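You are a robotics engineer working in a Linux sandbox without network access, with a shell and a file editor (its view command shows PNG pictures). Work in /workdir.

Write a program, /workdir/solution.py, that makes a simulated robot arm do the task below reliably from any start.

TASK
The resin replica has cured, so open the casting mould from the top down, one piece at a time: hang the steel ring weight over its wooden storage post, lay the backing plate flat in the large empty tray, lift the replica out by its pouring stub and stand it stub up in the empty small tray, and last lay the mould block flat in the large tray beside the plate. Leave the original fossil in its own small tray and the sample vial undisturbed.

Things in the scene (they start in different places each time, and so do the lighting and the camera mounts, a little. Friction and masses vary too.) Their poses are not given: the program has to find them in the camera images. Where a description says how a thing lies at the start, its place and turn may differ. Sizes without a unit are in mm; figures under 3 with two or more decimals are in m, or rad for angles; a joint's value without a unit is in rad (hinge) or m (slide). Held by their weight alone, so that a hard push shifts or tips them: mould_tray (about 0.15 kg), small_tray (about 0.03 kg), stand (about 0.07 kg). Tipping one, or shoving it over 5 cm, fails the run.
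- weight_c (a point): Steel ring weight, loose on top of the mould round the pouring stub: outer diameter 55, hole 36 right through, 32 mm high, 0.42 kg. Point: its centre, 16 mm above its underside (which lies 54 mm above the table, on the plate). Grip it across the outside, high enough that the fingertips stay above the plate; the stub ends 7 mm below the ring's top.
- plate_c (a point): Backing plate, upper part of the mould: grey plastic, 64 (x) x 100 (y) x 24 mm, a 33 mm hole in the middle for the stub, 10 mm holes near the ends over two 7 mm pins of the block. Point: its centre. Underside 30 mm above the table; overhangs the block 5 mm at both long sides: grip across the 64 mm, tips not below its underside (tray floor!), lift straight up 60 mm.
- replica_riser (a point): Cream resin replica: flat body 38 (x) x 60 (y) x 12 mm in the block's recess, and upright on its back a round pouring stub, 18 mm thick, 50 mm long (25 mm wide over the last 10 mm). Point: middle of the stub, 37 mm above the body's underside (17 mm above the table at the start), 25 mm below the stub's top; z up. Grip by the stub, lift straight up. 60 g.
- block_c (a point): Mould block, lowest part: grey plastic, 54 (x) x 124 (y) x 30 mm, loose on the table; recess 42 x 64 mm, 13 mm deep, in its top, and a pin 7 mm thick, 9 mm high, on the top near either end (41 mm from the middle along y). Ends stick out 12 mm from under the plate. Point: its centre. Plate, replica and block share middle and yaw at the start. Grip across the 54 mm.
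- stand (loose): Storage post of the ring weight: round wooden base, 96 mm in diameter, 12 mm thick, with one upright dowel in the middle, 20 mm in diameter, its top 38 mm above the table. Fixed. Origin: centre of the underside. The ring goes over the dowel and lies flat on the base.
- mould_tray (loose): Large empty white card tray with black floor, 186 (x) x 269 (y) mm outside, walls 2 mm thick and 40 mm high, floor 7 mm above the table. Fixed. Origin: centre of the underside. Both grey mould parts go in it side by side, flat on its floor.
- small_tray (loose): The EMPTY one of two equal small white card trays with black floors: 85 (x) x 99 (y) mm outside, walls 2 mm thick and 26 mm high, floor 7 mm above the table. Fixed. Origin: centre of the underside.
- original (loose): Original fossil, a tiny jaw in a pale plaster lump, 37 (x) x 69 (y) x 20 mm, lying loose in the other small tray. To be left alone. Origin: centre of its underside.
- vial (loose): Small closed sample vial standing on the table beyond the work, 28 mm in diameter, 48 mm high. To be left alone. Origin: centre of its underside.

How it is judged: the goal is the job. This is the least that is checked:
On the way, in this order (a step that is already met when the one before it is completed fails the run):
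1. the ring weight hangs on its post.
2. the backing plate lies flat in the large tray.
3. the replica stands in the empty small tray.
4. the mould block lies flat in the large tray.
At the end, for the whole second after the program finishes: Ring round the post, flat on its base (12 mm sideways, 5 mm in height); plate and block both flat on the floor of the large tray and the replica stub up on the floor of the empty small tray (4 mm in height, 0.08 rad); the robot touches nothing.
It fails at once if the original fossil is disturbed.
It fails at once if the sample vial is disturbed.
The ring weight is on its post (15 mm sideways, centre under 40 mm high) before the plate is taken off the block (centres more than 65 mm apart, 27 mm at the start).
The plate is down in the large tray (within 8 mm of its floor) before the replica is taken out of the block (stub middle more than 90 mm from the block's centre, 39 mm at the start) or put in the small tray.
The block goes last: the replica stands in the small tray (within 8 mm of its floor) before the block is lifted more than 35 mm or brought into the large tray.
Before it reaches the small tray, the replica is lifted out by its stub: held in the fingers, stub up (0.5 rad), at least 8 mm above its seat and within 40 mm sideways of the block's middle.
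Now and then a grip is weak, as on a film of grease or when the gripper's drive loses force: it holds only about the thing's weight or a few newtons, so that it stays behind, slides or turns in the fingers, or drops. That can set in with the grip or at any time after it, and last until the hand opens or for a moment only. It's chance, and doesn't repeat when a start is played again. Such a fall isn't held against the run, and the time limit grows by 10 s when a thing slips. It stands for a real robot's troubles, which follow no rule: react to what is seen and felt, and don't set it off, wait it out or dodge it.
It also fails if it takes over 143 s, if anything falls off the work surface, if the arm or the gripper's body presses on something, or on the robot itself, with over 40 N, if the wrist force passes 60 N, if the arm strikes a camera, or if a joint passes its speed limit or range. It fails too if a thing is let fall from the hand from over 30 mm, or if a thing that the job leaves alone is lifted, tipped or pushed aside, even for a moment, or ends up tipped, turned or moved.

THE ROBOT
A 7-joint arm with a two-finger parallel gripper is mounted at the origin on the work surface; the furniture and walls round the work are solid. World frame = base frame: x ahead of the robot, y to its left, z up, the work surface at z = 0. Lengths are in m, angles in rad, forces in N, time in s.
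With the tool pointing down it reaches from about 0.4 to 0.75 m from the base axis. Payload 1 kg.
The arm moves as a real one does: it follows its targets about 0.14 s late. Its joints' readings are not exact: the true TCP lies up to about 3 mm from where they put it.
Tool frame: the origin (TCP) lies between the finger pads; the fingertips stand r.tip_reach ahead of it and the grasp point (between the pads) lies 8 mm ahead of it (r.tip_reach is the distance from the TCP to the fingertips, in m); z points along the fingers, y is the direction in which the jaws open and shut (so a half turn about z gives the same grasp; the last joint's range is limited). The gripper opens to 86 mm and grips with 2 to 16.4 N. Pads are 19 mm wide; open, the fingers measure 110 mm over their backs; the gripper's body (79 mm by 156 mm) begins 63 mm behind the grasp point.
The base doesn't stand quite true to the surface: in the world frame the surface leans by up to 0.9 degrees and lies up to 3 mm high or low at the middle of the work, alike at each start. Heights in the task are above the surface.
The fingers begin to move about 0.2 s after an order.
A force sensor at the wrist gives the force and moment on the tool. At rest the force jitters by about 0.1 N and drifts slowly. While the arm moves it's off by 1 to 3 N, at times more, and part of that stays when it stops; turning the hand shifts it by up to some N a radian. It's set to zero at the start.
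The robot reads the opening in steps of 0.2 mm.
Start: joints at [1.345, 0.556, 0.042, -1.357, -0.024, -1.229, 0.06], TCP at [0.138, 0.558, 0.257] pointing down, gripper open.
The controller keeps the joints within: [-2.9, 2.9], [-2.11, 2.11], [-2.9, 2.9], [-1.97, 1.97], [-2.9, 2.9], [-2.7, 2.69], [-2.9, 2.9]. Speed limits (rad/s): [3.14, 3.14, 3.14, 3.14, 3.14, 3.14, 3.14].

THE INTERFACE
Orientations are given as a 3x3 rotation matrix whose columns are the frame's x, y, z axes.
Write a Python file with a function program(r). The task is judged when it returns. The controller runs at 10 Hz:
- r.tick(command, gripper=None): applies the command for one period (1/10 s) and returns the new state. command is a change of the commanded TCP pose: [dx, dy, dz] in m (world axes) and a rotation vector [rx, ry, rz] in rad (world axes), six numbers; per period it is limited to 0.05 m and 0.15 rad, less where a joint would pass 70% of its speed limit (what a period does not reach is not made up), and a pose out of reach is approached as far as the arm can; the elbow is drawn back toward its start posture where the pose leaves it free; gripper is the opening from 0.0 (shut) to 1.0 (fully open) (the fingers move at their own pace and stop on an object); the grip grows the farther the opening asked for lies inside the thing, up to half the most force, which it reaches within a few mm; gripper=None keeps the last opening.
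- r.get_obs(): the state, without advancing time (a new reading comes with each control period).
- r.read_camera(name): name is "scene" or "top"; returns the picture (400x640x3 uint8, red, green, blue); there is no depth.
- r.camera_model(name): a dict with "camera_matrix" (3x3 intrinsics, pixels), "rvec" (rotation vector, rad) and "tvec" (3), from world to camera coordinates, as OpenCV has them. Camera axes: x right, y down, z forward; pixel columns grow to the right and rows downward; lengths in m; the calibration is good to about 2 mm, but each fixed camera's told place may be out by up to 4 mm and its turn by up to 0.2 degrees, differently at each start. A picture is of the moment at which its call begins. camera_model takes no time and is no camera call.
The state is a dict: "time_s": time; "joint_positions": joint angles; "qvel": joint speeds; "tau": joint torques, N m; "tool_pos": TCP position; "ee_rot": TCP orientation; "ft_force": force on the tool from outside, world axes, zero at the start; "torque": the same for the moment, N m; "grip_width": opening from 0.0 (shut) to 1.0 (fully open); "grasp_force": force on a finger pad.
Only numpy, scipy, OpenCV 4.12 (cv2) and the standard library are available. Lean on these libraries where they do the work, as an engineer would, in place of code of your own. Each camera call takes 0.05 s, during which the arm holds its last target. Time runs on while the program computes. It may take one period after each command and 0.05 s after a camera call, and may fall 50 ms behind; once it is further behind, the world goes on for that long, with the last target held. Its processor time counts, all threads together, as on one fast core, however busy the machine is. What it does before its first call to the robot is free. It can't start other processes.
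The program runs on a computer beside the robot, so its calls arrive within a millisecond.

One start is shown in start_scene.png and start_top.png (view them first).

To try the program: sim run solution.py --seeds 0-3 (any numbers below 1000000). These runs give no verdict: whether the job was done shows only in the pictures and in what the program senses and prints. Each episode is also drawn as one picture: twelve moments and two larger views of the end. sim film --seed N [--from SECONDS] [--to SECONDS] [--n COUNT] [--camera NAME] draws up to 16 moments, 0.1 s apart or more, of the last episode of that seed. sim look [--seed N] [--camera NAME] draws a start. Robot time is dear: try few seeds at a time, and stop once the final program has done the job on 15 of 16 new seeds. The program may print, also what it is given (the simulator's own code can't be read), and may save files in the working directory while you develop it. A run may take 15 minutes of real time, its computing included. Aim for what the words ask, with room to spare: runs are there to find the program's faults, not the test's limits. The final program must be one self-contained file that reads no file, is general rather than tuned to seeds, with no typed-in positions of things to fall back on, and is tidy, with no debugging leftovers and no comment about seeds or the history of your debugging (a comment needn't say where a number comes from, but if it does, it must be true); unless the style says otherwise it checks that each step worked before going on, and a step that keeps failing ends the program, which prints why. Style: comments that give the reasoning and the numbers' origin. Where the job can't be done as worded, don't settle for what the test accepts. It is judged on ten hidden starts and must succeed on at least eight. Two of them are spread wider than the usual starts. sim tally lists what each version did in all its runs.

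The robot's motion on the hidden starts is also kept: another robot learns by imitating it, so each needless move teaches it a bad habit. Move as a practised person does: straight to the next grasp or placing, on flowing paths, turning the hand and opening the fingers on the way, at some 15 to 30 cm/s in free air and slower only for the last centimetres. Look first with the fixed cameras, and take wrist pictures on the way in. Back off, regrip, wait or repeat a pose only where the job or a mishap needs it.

View /workdir/start_scene.png

View /workdir/start_top.png

```bash
cd /workdir; ls -la; sim --help; which sim; nproc; python3 -c "import cv2, scipy, numpy; print(cv2.__version__, scipy.__version__, numpy.__version__)"; pip list 2>/dev/null | head -50
```

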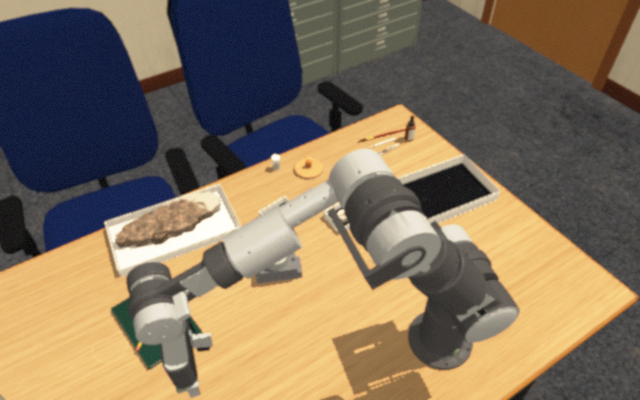

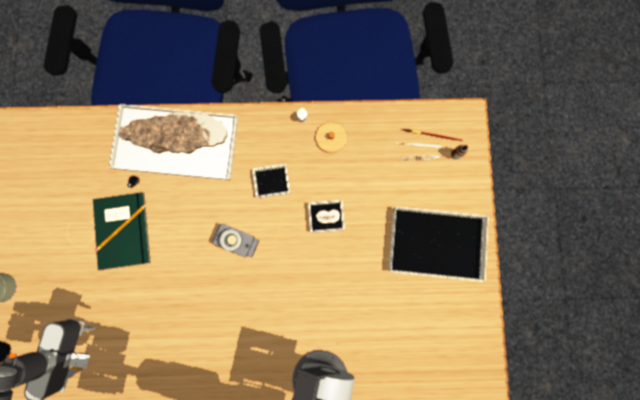

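```text
total 696
drwxr-xr-x  3 agent agent   4096 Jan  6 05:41 .
drwxr-xr-x 23 root  root    4096 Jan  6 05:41 ..
drwxr-xr-x  2 agent agent   4096 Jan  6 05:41 pics
-rw-r--r--  1 agent agent 401140 Jan  1  1970 start_scene.png
-rw-r--r--  1 agent agent 296739 Jan  1  1970 start_top.png
usage: sim [-h] {run,look,film,tally} ...

positional arguments:
  {run,look,film,tally}

options:
  -h, --help            show this help message and exit
/bin/sim
4
4.12.0 1.16.1 2.3.5
```

```bash
cd /workdir; for c in run look film tally; do sim $c --help; done; ls pics; cat > probe.py <<'E'
import numpy as np, cv2, pickle
def program(r):
    o=r.get_obs()
    print(o); print(r.tip_reach, [a for a in dir(r) if not a.startswith('_')])
    for c in ("scene","top"):
        print(c, r.camera_model(c))
E
sim run probe.py --seeds 0
```

```bash
cd /workdir; python3 -c "
import cv2
a=cv2.imread('start_top.png'); cv2.imwrite('z.png',cv2.resize(a[90:300,190:510],None,fx=4,fy=4,interpolation=cv2.INTER_CUBIC))"
```

View /workdir/z.png

```text
usage: sim run [-h] [--seeds SEEDS] [--film] program

positional arguments:
  program

options:
  -h, --help     show this help message and exit
  --seeds SEEDS
  --film
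usage: sim look [-h] [--seed SEED] [--camera CAMERA]

options:
  -h, --help       show this help message and exit
  --seed SEED
  --camera CAMERA
usage: sim film [-h] [--seed SEED] [--from START] [--to STOP] [--n N]
                [--camera CAMERA]

options:
  -h, --help       show this help message and exit
  --seed SEED
  --from START
  --to STOP
  --n N
  --camera CAMERA
usage: sim tally [-h] [program]

positional arguments:
  program

options:
  -h, --help  show this help message and exit
seed 0: ran (1.3 s)
  peaks (forces smoothed over 0.04 s; joint_speed as a share of its limit): {'wrist_N': 0.18, 'joint_speed': 0.0}
  printed:
    {'time_s': 0.0, 'joint_positions': array([ 1.34425943,  0.55587496,  0.04341748, -1.357142  , -0.02173382,
           -1.22935388,  0.06030557]), 'qvel': array([-0.0055327 , -0.00090833, -0.00322785,  0.00179443, -0.00171473,
            0.00063609,  0.00071893]), 'tau': array([ 2.65215812e-01, -4.01330151e+01, -1.62944102e+00,  1.25511923e+01,
           -6.03272549e-01, -1.40784762e-02,  1.59783337e-02]), 'tool_pos': array([0.13730807, 0.55830953, 0.25721863]), 'ee_rot': array([[ 2.40295627e-01,  9.70696697e-01, -2.43609987e-03],
           [ 9.70699667e-01, -2.40295908e-01,  1.81419984e-04],
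           [-4.09281051e-04, -2.40831577e-03, -9.99997016e-01]]), 'ft_force': array([0., 0., 0.]), 'torque': array([-0.00173005, -0.00111906, -0.00260228]), 'grasp_force': 0.0, 'grip_width': 1.000467617488894}
    0.019 ['Unreachable', 'camera_model', 'get_obs', 'read_camera', 'tick', 'tip_reach']
    scene {'camera_matrix': array([[527.43337693,   0.        , 324.35969771],
           [  0.        , 527.43337693, 190.59784184],
           [  0.        ,   0.        ,   1.        ]]), 'rvec': array([ 1.17610044, -2.33598557,  0.93034806]), 'tvec': array([0.29260309, 0.34231449, 1.29419527])}
    top {'camera_matrix': array([[470.1406978 ,   0.        , 317.32302276],
           [  0.        , 470.1406978 , 188.07650005],
           [  0.        ,   0.        ,   1.        ]]), 'rvec': array([ 2.14663201, -2.13785729,  0.16421437]), 'tvec': array([0.01552894, 0.54927788, 1.29992249])}
1 run
```

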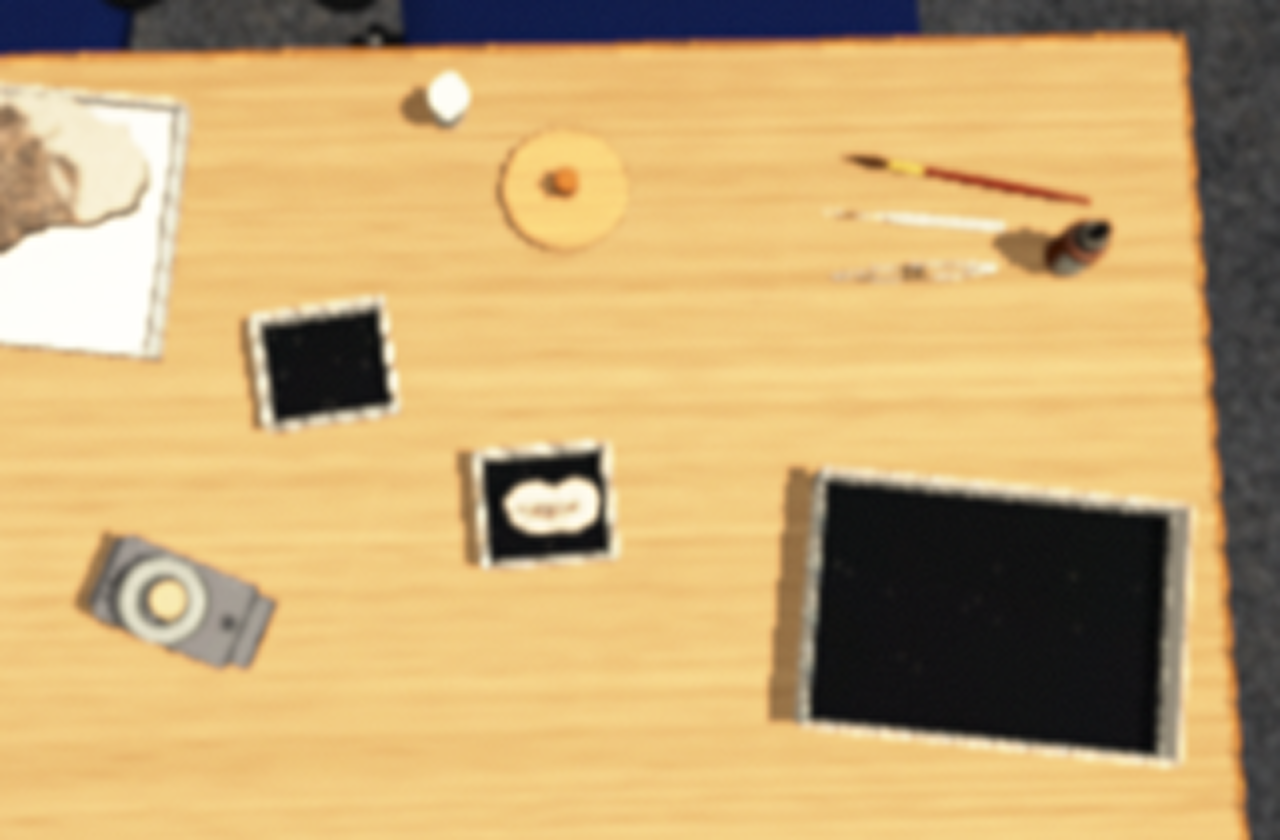

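```bash
cd /workdir; mkdir -p data; cat > probe.py <<'E'
import numpy as np, cv2, pickle, os, glob
def program(r):
    d={'obs':r.get_obs()}
    for c in ("scene","top"):
        d[c]=[r.read_camera(c) for i in range(4)]
        d[c+'_m']=r.camera_model(c)
    k=int(abs(d['top_m']['tvec'][0])*1e7)
    pickle.dump(d,open('/workdir/data/s%d.pkl'%k,'wb'))
    print(k)
E
sim run probe.py --seeds 0-23 | grep -v peaks | tr '\n' ' '; ls data pics; sim look --seed 1
```

```text
seed 0: ran (1.7 s)   printed:     155289 seed 1: ran (1.7 s)   printed:     77764 seed 2: ran (1.7 s)   printed:     207897 seed 3: ran (1.7 s)   printed:     133786 seed 4: ran (1.7 s)   printed:     122458 seed 5: ran (1.7 s)   printed:     121310 seed 6: ran (1.7 s)   printed:     158354 seed 7: ran (1.7 s)   printed:     99697 seed 8: ran (1.7 s)   printed:     105379 seed 9: ran (1.7 s)   printed:     149741 seed 10: ran (1.7 s)   printed:     11316 seed 11: ran (1.7 s)   printed:     21972 seed 12: ran (1.7 s)   printed:     157333 seed 13: ran (1.7 s)   printed:     215997 seed 14: ran (1.7 s)   printed:     217821 seed 15: ran (1.7 s)   printed:     158818 seed 16: ran (1.7 s)   printed:     88541 seed 17: ran (1.7 s)   printed:     183693 seed 18: ran (1.7 s)   printed:     226925 seed 19: ran (1.7 s)   printed:     138665 seed 20: ran (1.7 s)   printed:     48176 seed 21: ran (1.7 s)   printed:     179164 seed 22: ran (1.7 s)   printed:     311 seed 23: ran (1.7 s)   printed:     303478 24 run data:
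s105379.pkl
s11316.pkl
s121310.pkl
s122458.pkl
s133786.pkl
s138665.pkl
s149741.pkl
s155289.pkl
s157333.pkl
s158354.pkl
s158818.pkl
s179164.pkl
s183693.pkl
s207897.pkl
s215997.pkl
s217821.pkl
s21972.pkl
s226925.pkl
s303478.pkl
s311.pkl
s48176.pkl
s77764.pkl
s88541.pkl
s99697.pkl

pics:
picture: /workdir/pics/look_1.png
```

```bash
cd /workdir; python3 - <<'E'
import os,pickle,cv2,numpy as np
ks=[155289,77764,207897,133786,122458,121310,158354,99697,105379,149741,11316,21972,157333,215997,217821,158818,88541,183693,226925,138665,48176,179164,311,303478]
for i,k in enumerate(ks): os.rename(f'data/s{k}.pkl',f'data/seed{i}.pkl')
D=[pickle.load(open(f'data/seed{i}.pkl','rb')) for i in range(24)]
for j in range(2):
  T=[d['top'][0][60:340,120:560,::-1] for d in D[12*j:12*j+12]]
  cv2.imwrite(f'm{j}.png',np.vstack([np.hstack(T[i*4:i*4+4]) for i in range(3)]))
T=[d['scene'][0][80:360,160:600,::-1] for d in D[:12]]
cv2.imwrite(f'm2.png',np.vstack([np.hstack(T[i*4:i*4+4]) for i in range(3)]))
for d in D[:10]:
  for c in('top','scene'):
    m=d[c+'_m'];R=cv2.Rodrigues(m['rvec'])[0];print(c,(-R.T@m['tvec']).round(3),m['camera_matrix'][[0,0,1],[0,2,2]].round(1), np.std(d[c][0].astype(float)-d[c][1])/1.414,end=' ')
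  print(d['obs']['tool_pos'].round(3))
E
```

View /workdir/m0.png

View /workdir/m1.png

View /workdir/m2.png

View /workdir/pics/look_1.png

```text
top [0.345 0.018 1.368] [470.1 317.3 188.1] 0.630988768094644 scene [-0.378  0.598  1.174] [527.4 324.4 190.6] 1.8941613040259542 [0.137 0.558 0.257]
top [0.348 0.006 1.365] [470.1 317.3 188.1] 0.6196739082139592 scene [-0.363  0.615  1.179] [527.4 324.4 190.6] 2.1262337758435783 [0.137 0.558 0.257]
top [ 0.332 -0.     1.392] [470.1 317.3 188.1] 0.6331772811950893 scene [-0.382  0.596  1.184] [527.4 324.4 190.6] 2.140430949204592 [0.137 0.558 0.257]
top [ 3.470e-01 -1.000e-03  1.387e+00] [470.1 317.3 188.1] 0.614496184294578 scene [-0.373  0.607  1.189] [527.4 324.4 190.6] 2.221197861715031 [0.137 0.558 0.257]
top [0.349 0.005 1.363] [470.1 317.3 188.1] 0.6056293711122221 scene [-0.367  0.618  1.198] [527.4 324.4 190.6] 2.0184530774316176 [0.137 0.558 0.257]
top [0.323 0.005 1.392] [470.1 317.3 188.1] 0.6394369816697923 scene [-0.372  0.624  1.176] [527.4 324.4 190.6] 2.2807628759479432 [0.137 0.558 0.257]
top [ 0.332 -0.014  1.392] [470.1 317.3 188.1] 0.6268665419857048 scene [-0.361  0.624  1.2  ] [527.4 324.4 190.6] 2.08877520503307 [0.137 0.558 0.257]
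top [0.349 0.016 1.362] [470.1 317.3 188.1] 0.6524254877405112 scene [-0.392  0.603  1.172] [527.4 324.4 190.6] 2.0125467624508597 [0.137 0.558 0.257]
top [0.322 0.013 1.382] [470.1 317.3 188.1] 0.6227057796228169 scene [-0.394  0.616  1.195] [527.4 324.4 190.6] 1.9745798407177841 [0.137 0.558 0.257]
top [ 0.319 -0.     1.388] [470.1 317.3 188.1] 0.6306903612807384 scene [-0.38   0.629  1.175] [527.4 324.4 190.6] 2.1508924889244687 [0.137 0.558 0.257]
```

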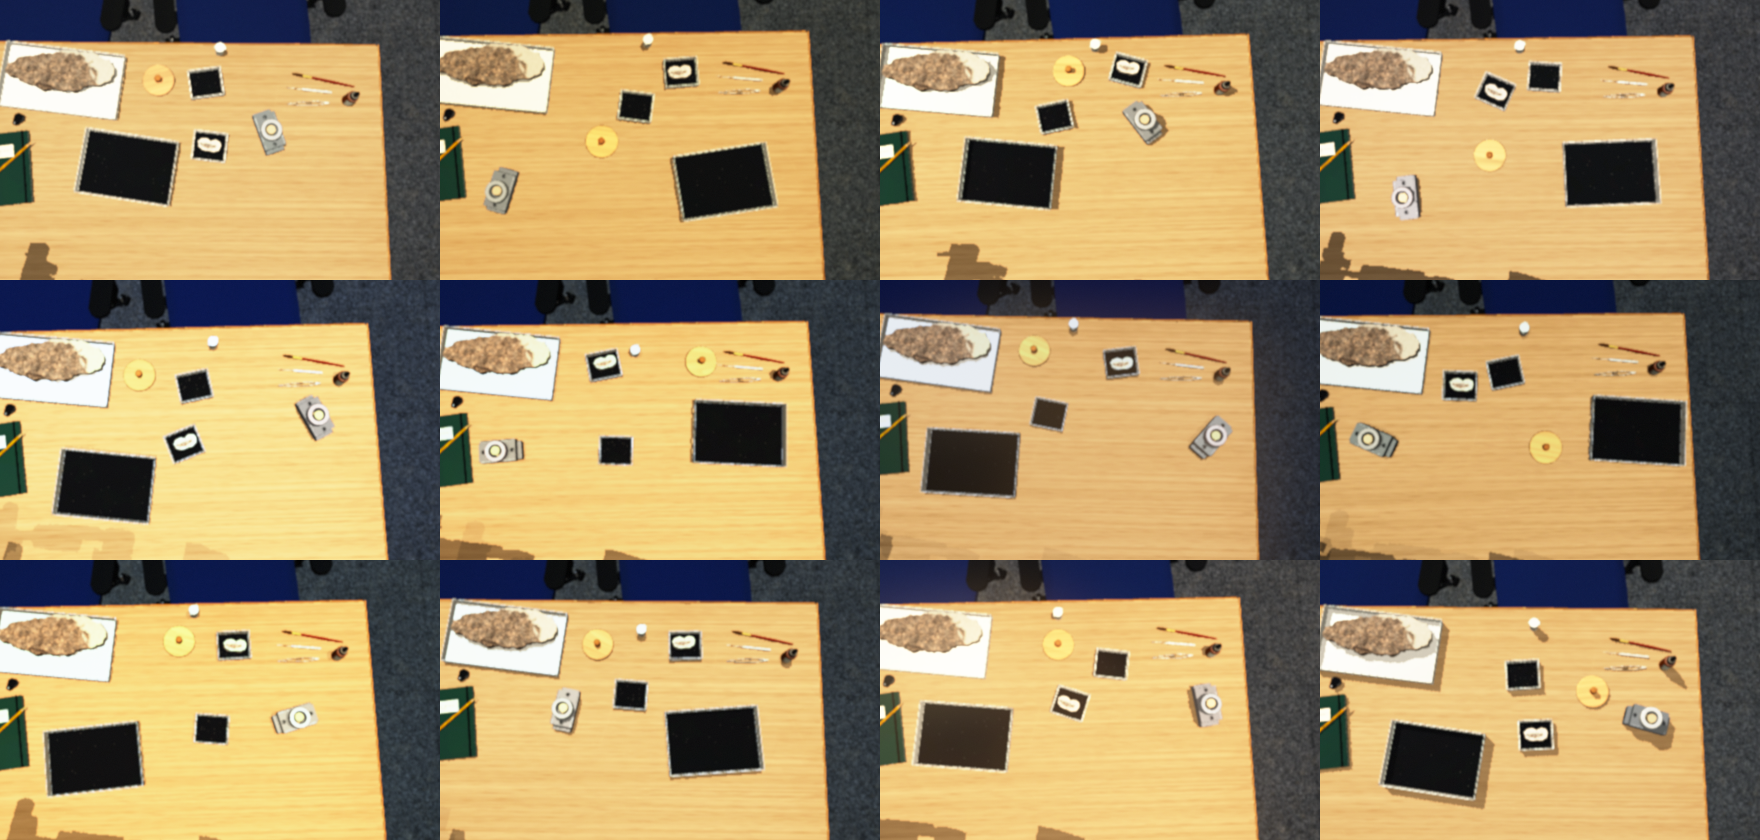

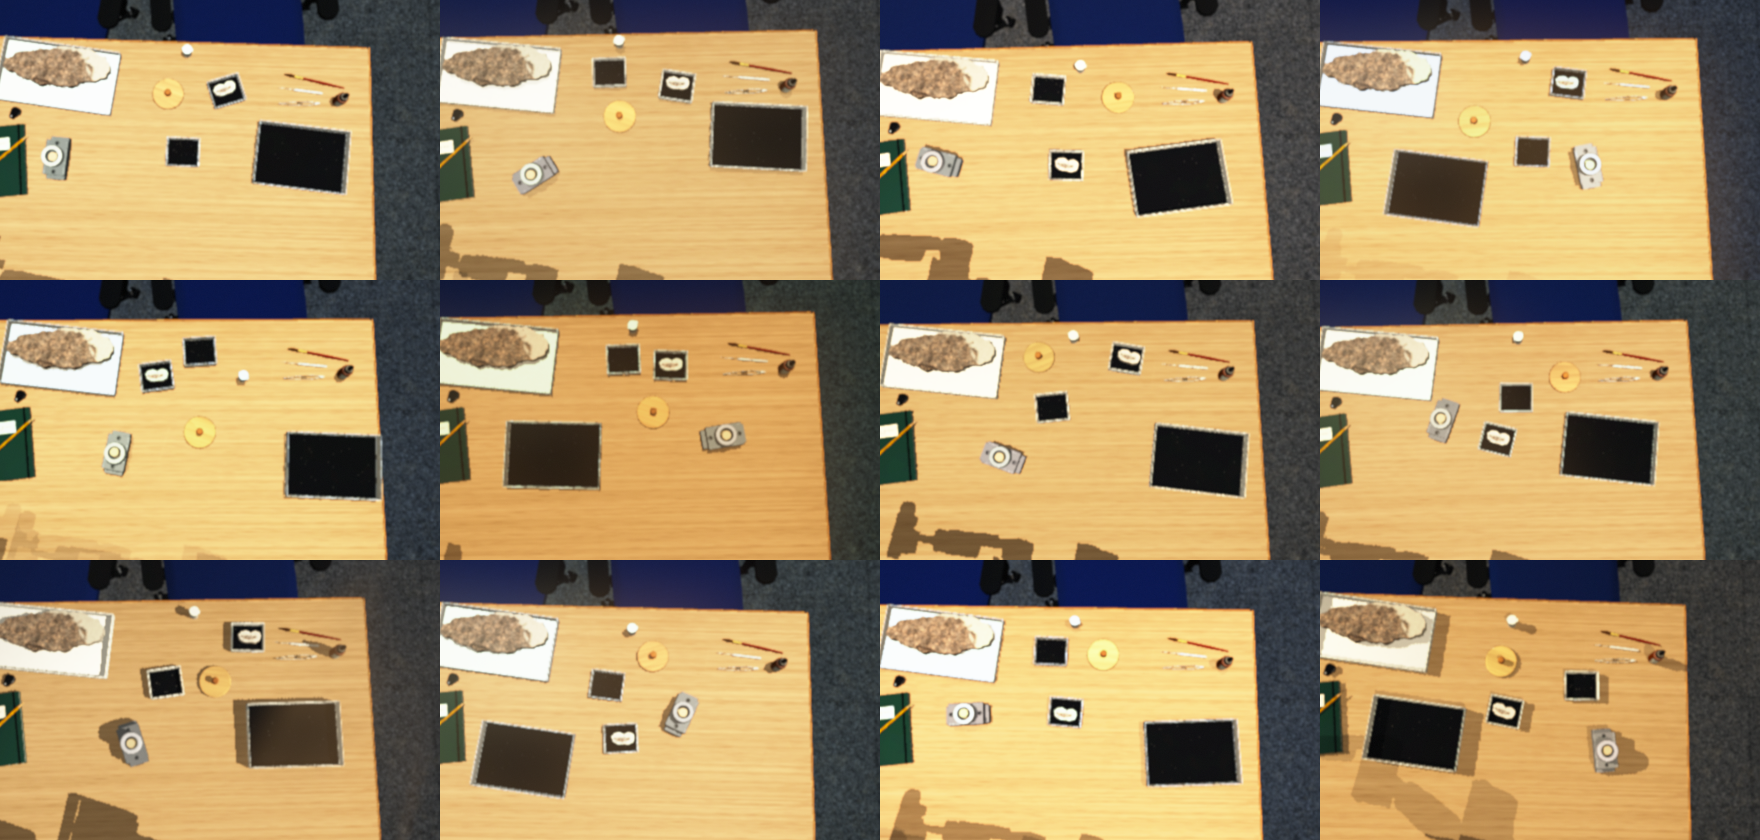

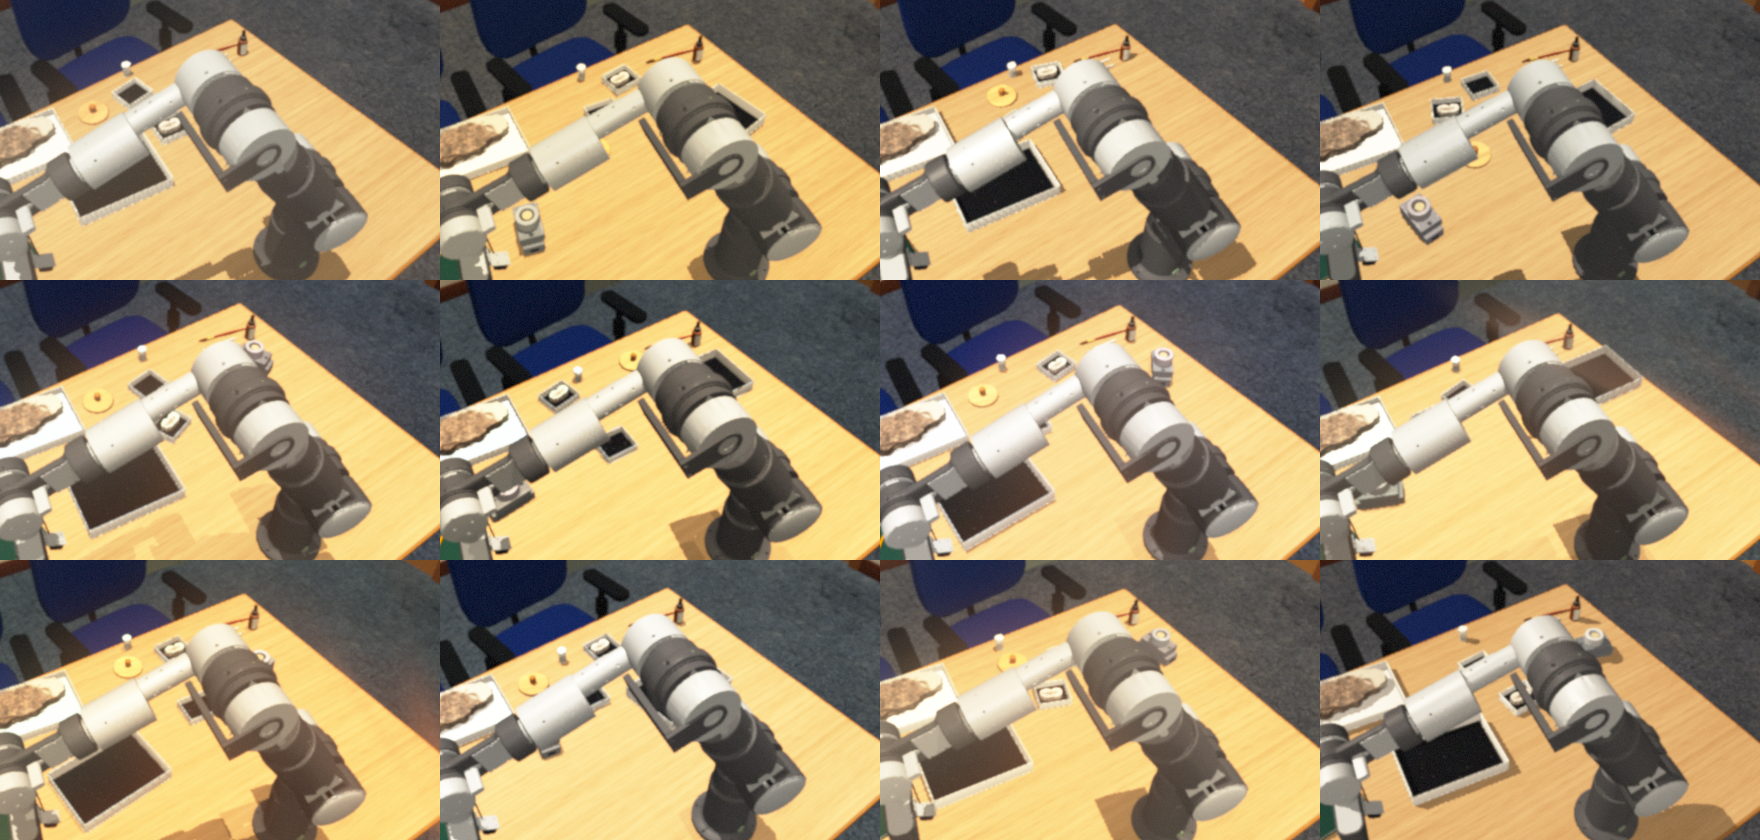

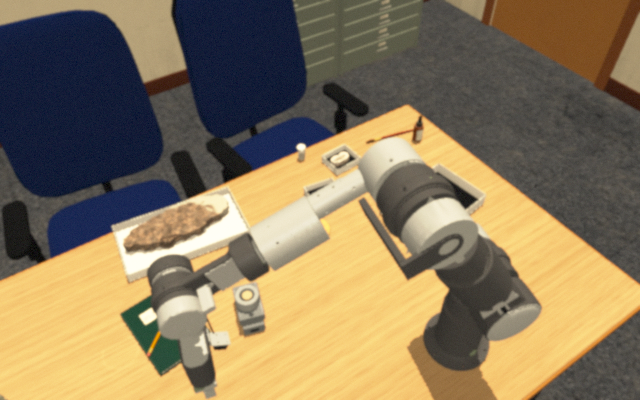

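```bash
cd /workdir; cat > util.py <<'E'
import pickle,cv2,numpy as np
def load(i): return pickle.load(open(f'/workdir/data/seed{i}.pkl','rb'))
def rect(img,m,z,x0,x1,y0,y1,res):
    K=m['camera_matrix'];R=cv2.Rodrigues(m['rvec'])[0];t=m['tvec']
    H=K@np.c_[R[:,0],R[:,1],R[:,2]*z+t]
    A=np.array([[0,-res,x1],[-res,0,y1],[0,0,1]])
    return cv2.warpPerspective(img,H@A,(int(round((y1-y0)/res)),int(round((x1-x0)/res))),flags=cv2.INTER_CUBIC|cv2.WARP_INVERSE_MAP)
def tile(T,n):
    T=list(T)
    while len(T)%n: T.append(np.zeros_like(T[0]))
    return np.vstack([np.hstack(T[i:i+n]) for i in range(0,len(T),n)])
E
python3 - <<'E'
from util import *
D=[load(i) for i in range(24)]
mp=[(270,130),(500,190),(1145,120),(1405,197),(317,415),(498,450),(1214,437),(1370,439),(298,717),(563,708),(1209,704),(1650,718),
(53,157),(532,175),(935,161),(1589,165),(116,453),(725,435),(1000,457),(1441,418),(131,743),(682,712),(965,713),(1606,750)]
T=[]
for d,(u,v) in zip(D,mp):
    u=u%440+120;v=v%280+60
    T.append(cv2.resize(d['top'][0][v-32:v+32,u-32:u+32,::-1],None,fx=4.5,fy=4.5,interpolation=cv2.INTER_CUBIC))
cv2.imwrite('z.png',tile(T,6))
R=[rect(d['top'][0],d['top_m'],0,0.0,0.95,-0.65,0.85,0.001) for d in D]
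cv2.imwrite('z2.png',np.mean(R,0)[...,::-1])
# table landmark shifts
for nm,sl in dict(fos=np.s_[100:350,250:620],book=np.s_[380:640,170:400],brush=np.s_[130:300,1080:1300]).items():
  G=[cv2.GaussianBlur(r[...,2].astype('f4'),(0,0),2) for r in R]
  out=[]
  for g in G:
    W=np.eye(2,3,dtype='f4')
    try: cv2.findTransformECC(G[0][sl],g[sl],W,cv2.MOTION_TRANSLATION)
    except: pass
    out.append(W[:,2].copy())
  out=np.array(out);out-=np.median(out,0);print(nm,out.std(0));print(out.T.round(1))
E
```

View /workdir/z.png

View /workdir/z2.png

```text
fos [3.1547158 3.0300357]
[[ 1.3 -4.5  0.6  3.6  1.4  1.7  0.3 -1.   1.4 -0.9 -1.   2.2 -1.7 -0.3
  -4.9 -3.4  3.5 -1.  -3.2 -5.   6.5 -6.5  1.7  3.9]
 [-3.9  4.1 -3.9  0.9  4.   0.5  0.5 -0.7  0.3 -4.9 -1.4  7.8 -1.5 -2.4
   2.   1.5  3.   5.  -1.  -1.1  0.9 -3.4 -0.3 -2.3]]
book [2.8918326 2.793911 ]
[[ 0.5 -4.  -0.1  4.5  1.4  1.8  1.8  0.1  1.3 -0.6 -2.   3.4 -2.3 -0.3
  -4.4 -2.6  4.6 -0.3 -2.2 -3.8  3.3 -6.2  1.5  3.8]
 [-3.8  2.9 -3.6  1.3  2.9  0.1  0.7 -0.1  0.6 -5.8 -0.7  6.7 -1.5 -2.
   3.5  1.9  2.4  3.8 -0.8 -0.5  2.6 -2.8 -0.1 -2.2]]
brush [3.0372896 2.8405654]
[[ 1.7 -4.5  0.9  5.5  0.1 -0.6  2.7 -0.4  1.6 -0.2 -1.7  1.6 -1.5 -0.1
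  -5.7 -2.7  4.6  0.4 -5.5 -5.9  0.5 -2.6  3.   2.9]
 [-2.2  3.2 -3.6 -0.9  6.6  1.9 -2.5 -2.8  1.2 -4.9  0.2  5.9  0.9 -2.3
   0.2  0.7  1.   4.  -0.2 -2.  -0.6 -3.8  1.1 -0.3]]
[ WARN:0@0.766] global loadsave.cpp:1063 imwrite_ Unsupported depth image for selected encoder is fallbacked to CV_8U.
```

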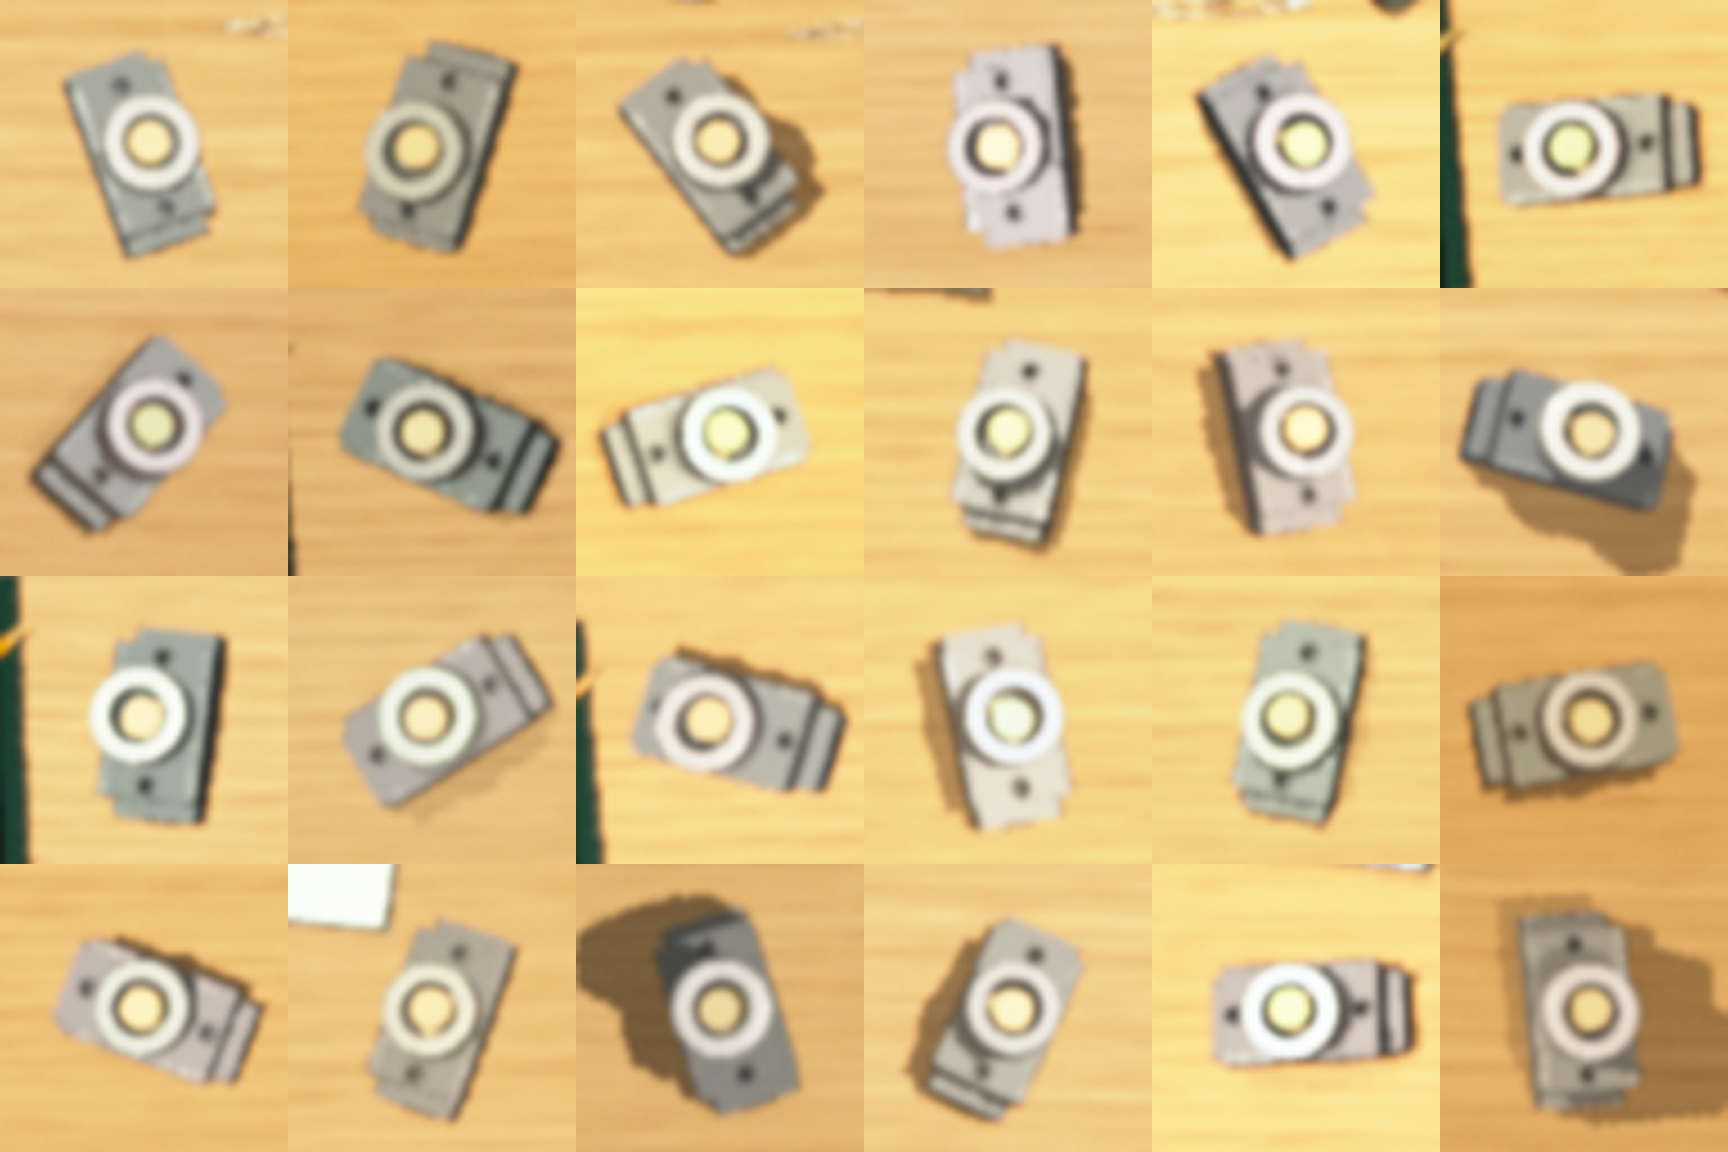

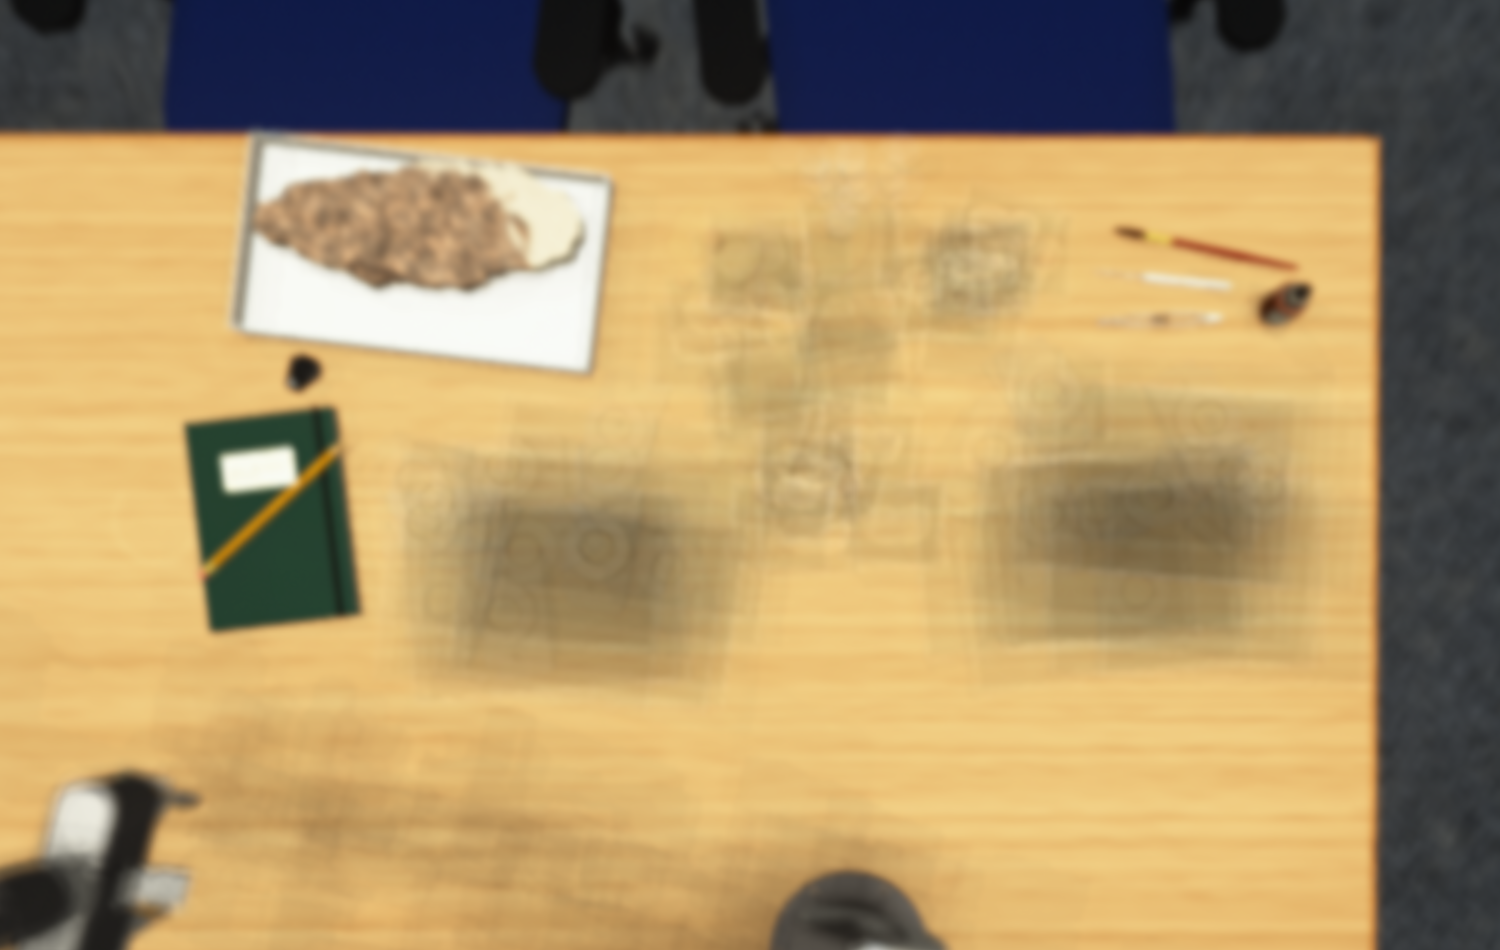

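```bash
cd /workdir; python3 - <<'E'
from util import *
D=[load(i) for i in range(24)]
sp=[(158,80),(601,142),(1069,70),(1489,155),(139,374),(701,360),(1034,351),(1545,447),(179,640),(597,644),(1058,644),(1592,692),
(168,93),(619,116),(1118,97),(1473,121),(199,432),(653,412),(1038,356),(1564,376),(215,681),(652,656),(1103,654),(1501,661)]
T=[];U=[]
for d,(u,v) in zip(D,sp):
    u=u%440+120;v=v%280+60
    p=d['top'][0][v-24:v+24,u-24:u+24]
    T.append(cv2.resize(p[...,::-1],None,fx=4.5,fy=4.5,interpolation=cv2.INTER_CUBIC))
    f=p.astype('f4')+1
    a=np.log(f[...,1]/f[...,2]);b=np.log(f[...,0]/f[...,1])
    U.append(cv2.resize(np.clip(128+400*(a-np.median(a[:5])),0,255).astype('u1'),None,fx=2.25,fy=2.25))
    U.append(cv2.resize(np.clip(128+600*(b-np.median(b[:5])),0,255).astype('u1'),None,fx=2.25,fy=2.25))
    print(p[2,2],p[24,14],p[23,24])
cv2.imwrite('z.png',np.vstack([tile(T,8),cv2.cvtColor(tile(U,16),cv2.COLOR_GRAY2BGR)]))
tp=[(0,205,83),(6,1049,414),(10,1111,663),(11,1522,675),(13+0,609,72),(20,165,682),(23,1581,686),(15,1532,151)]
T=[]
for i,u,v in tp:
    u=u%440+120;v=v%280+60
    T.append(cv2.resize(D[i]['top'][0][v-28:v+28,u-28:u+28,::-1],None,fx=7,fy=7,interpolation=cv2.INTER_NEAREST))
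cv2.imwrite('z2.png',tile(T,4))
E
```

View /workdir/z.png

View /workdir/z2.png

```text
[237 198 125] [250 213 129] [228 140  61]
[238 196 115] [253 228 117] [212 118  46]
[239 197 121] [251 221 122] [227 140  55]
[236 198 131] [254 241 160] [218 136  62]
[249 223 140] [250 240 150] [247 170  72]
[244 200 114] [246 228 128] [233 141  52]
[221 173 111] [233 222 138] [169 106  53]
[219 171 104] [240 216 121] [194 113  46]
[248 207 116] [249 245 149] [244 157  57]
[242 205 128] [250 228 133] [214 128  49]
[243 202 125] [254 237 140] [243 161  72]
[237 195 122] [252 223 130] [206 125  51]
[238 198 126] [252 226 137] [231 146  63]
[228 186 118] [251 226 129] [232 152  69]
[243 202 124] [254 237 142] [228 139  58]
[243 207 131] [246 231 142] [244 168  77]
[243 209 130] [248 231 129] [238 152  62]
[223 167  92] [241 195  97] [199 118  47]
[234 189 115] [244 209 113] [231 144  57]
[229 178 107] [247 203 115] [240 154  60]
[214 166 101] [231 179  98] [192 112  50]
[124 103  77] [247 207 124] [229 145  68]
[250 224 142] [251 251 176] [240 147  59]
[227 176 101] [242 198  99] [204 120  44]
```

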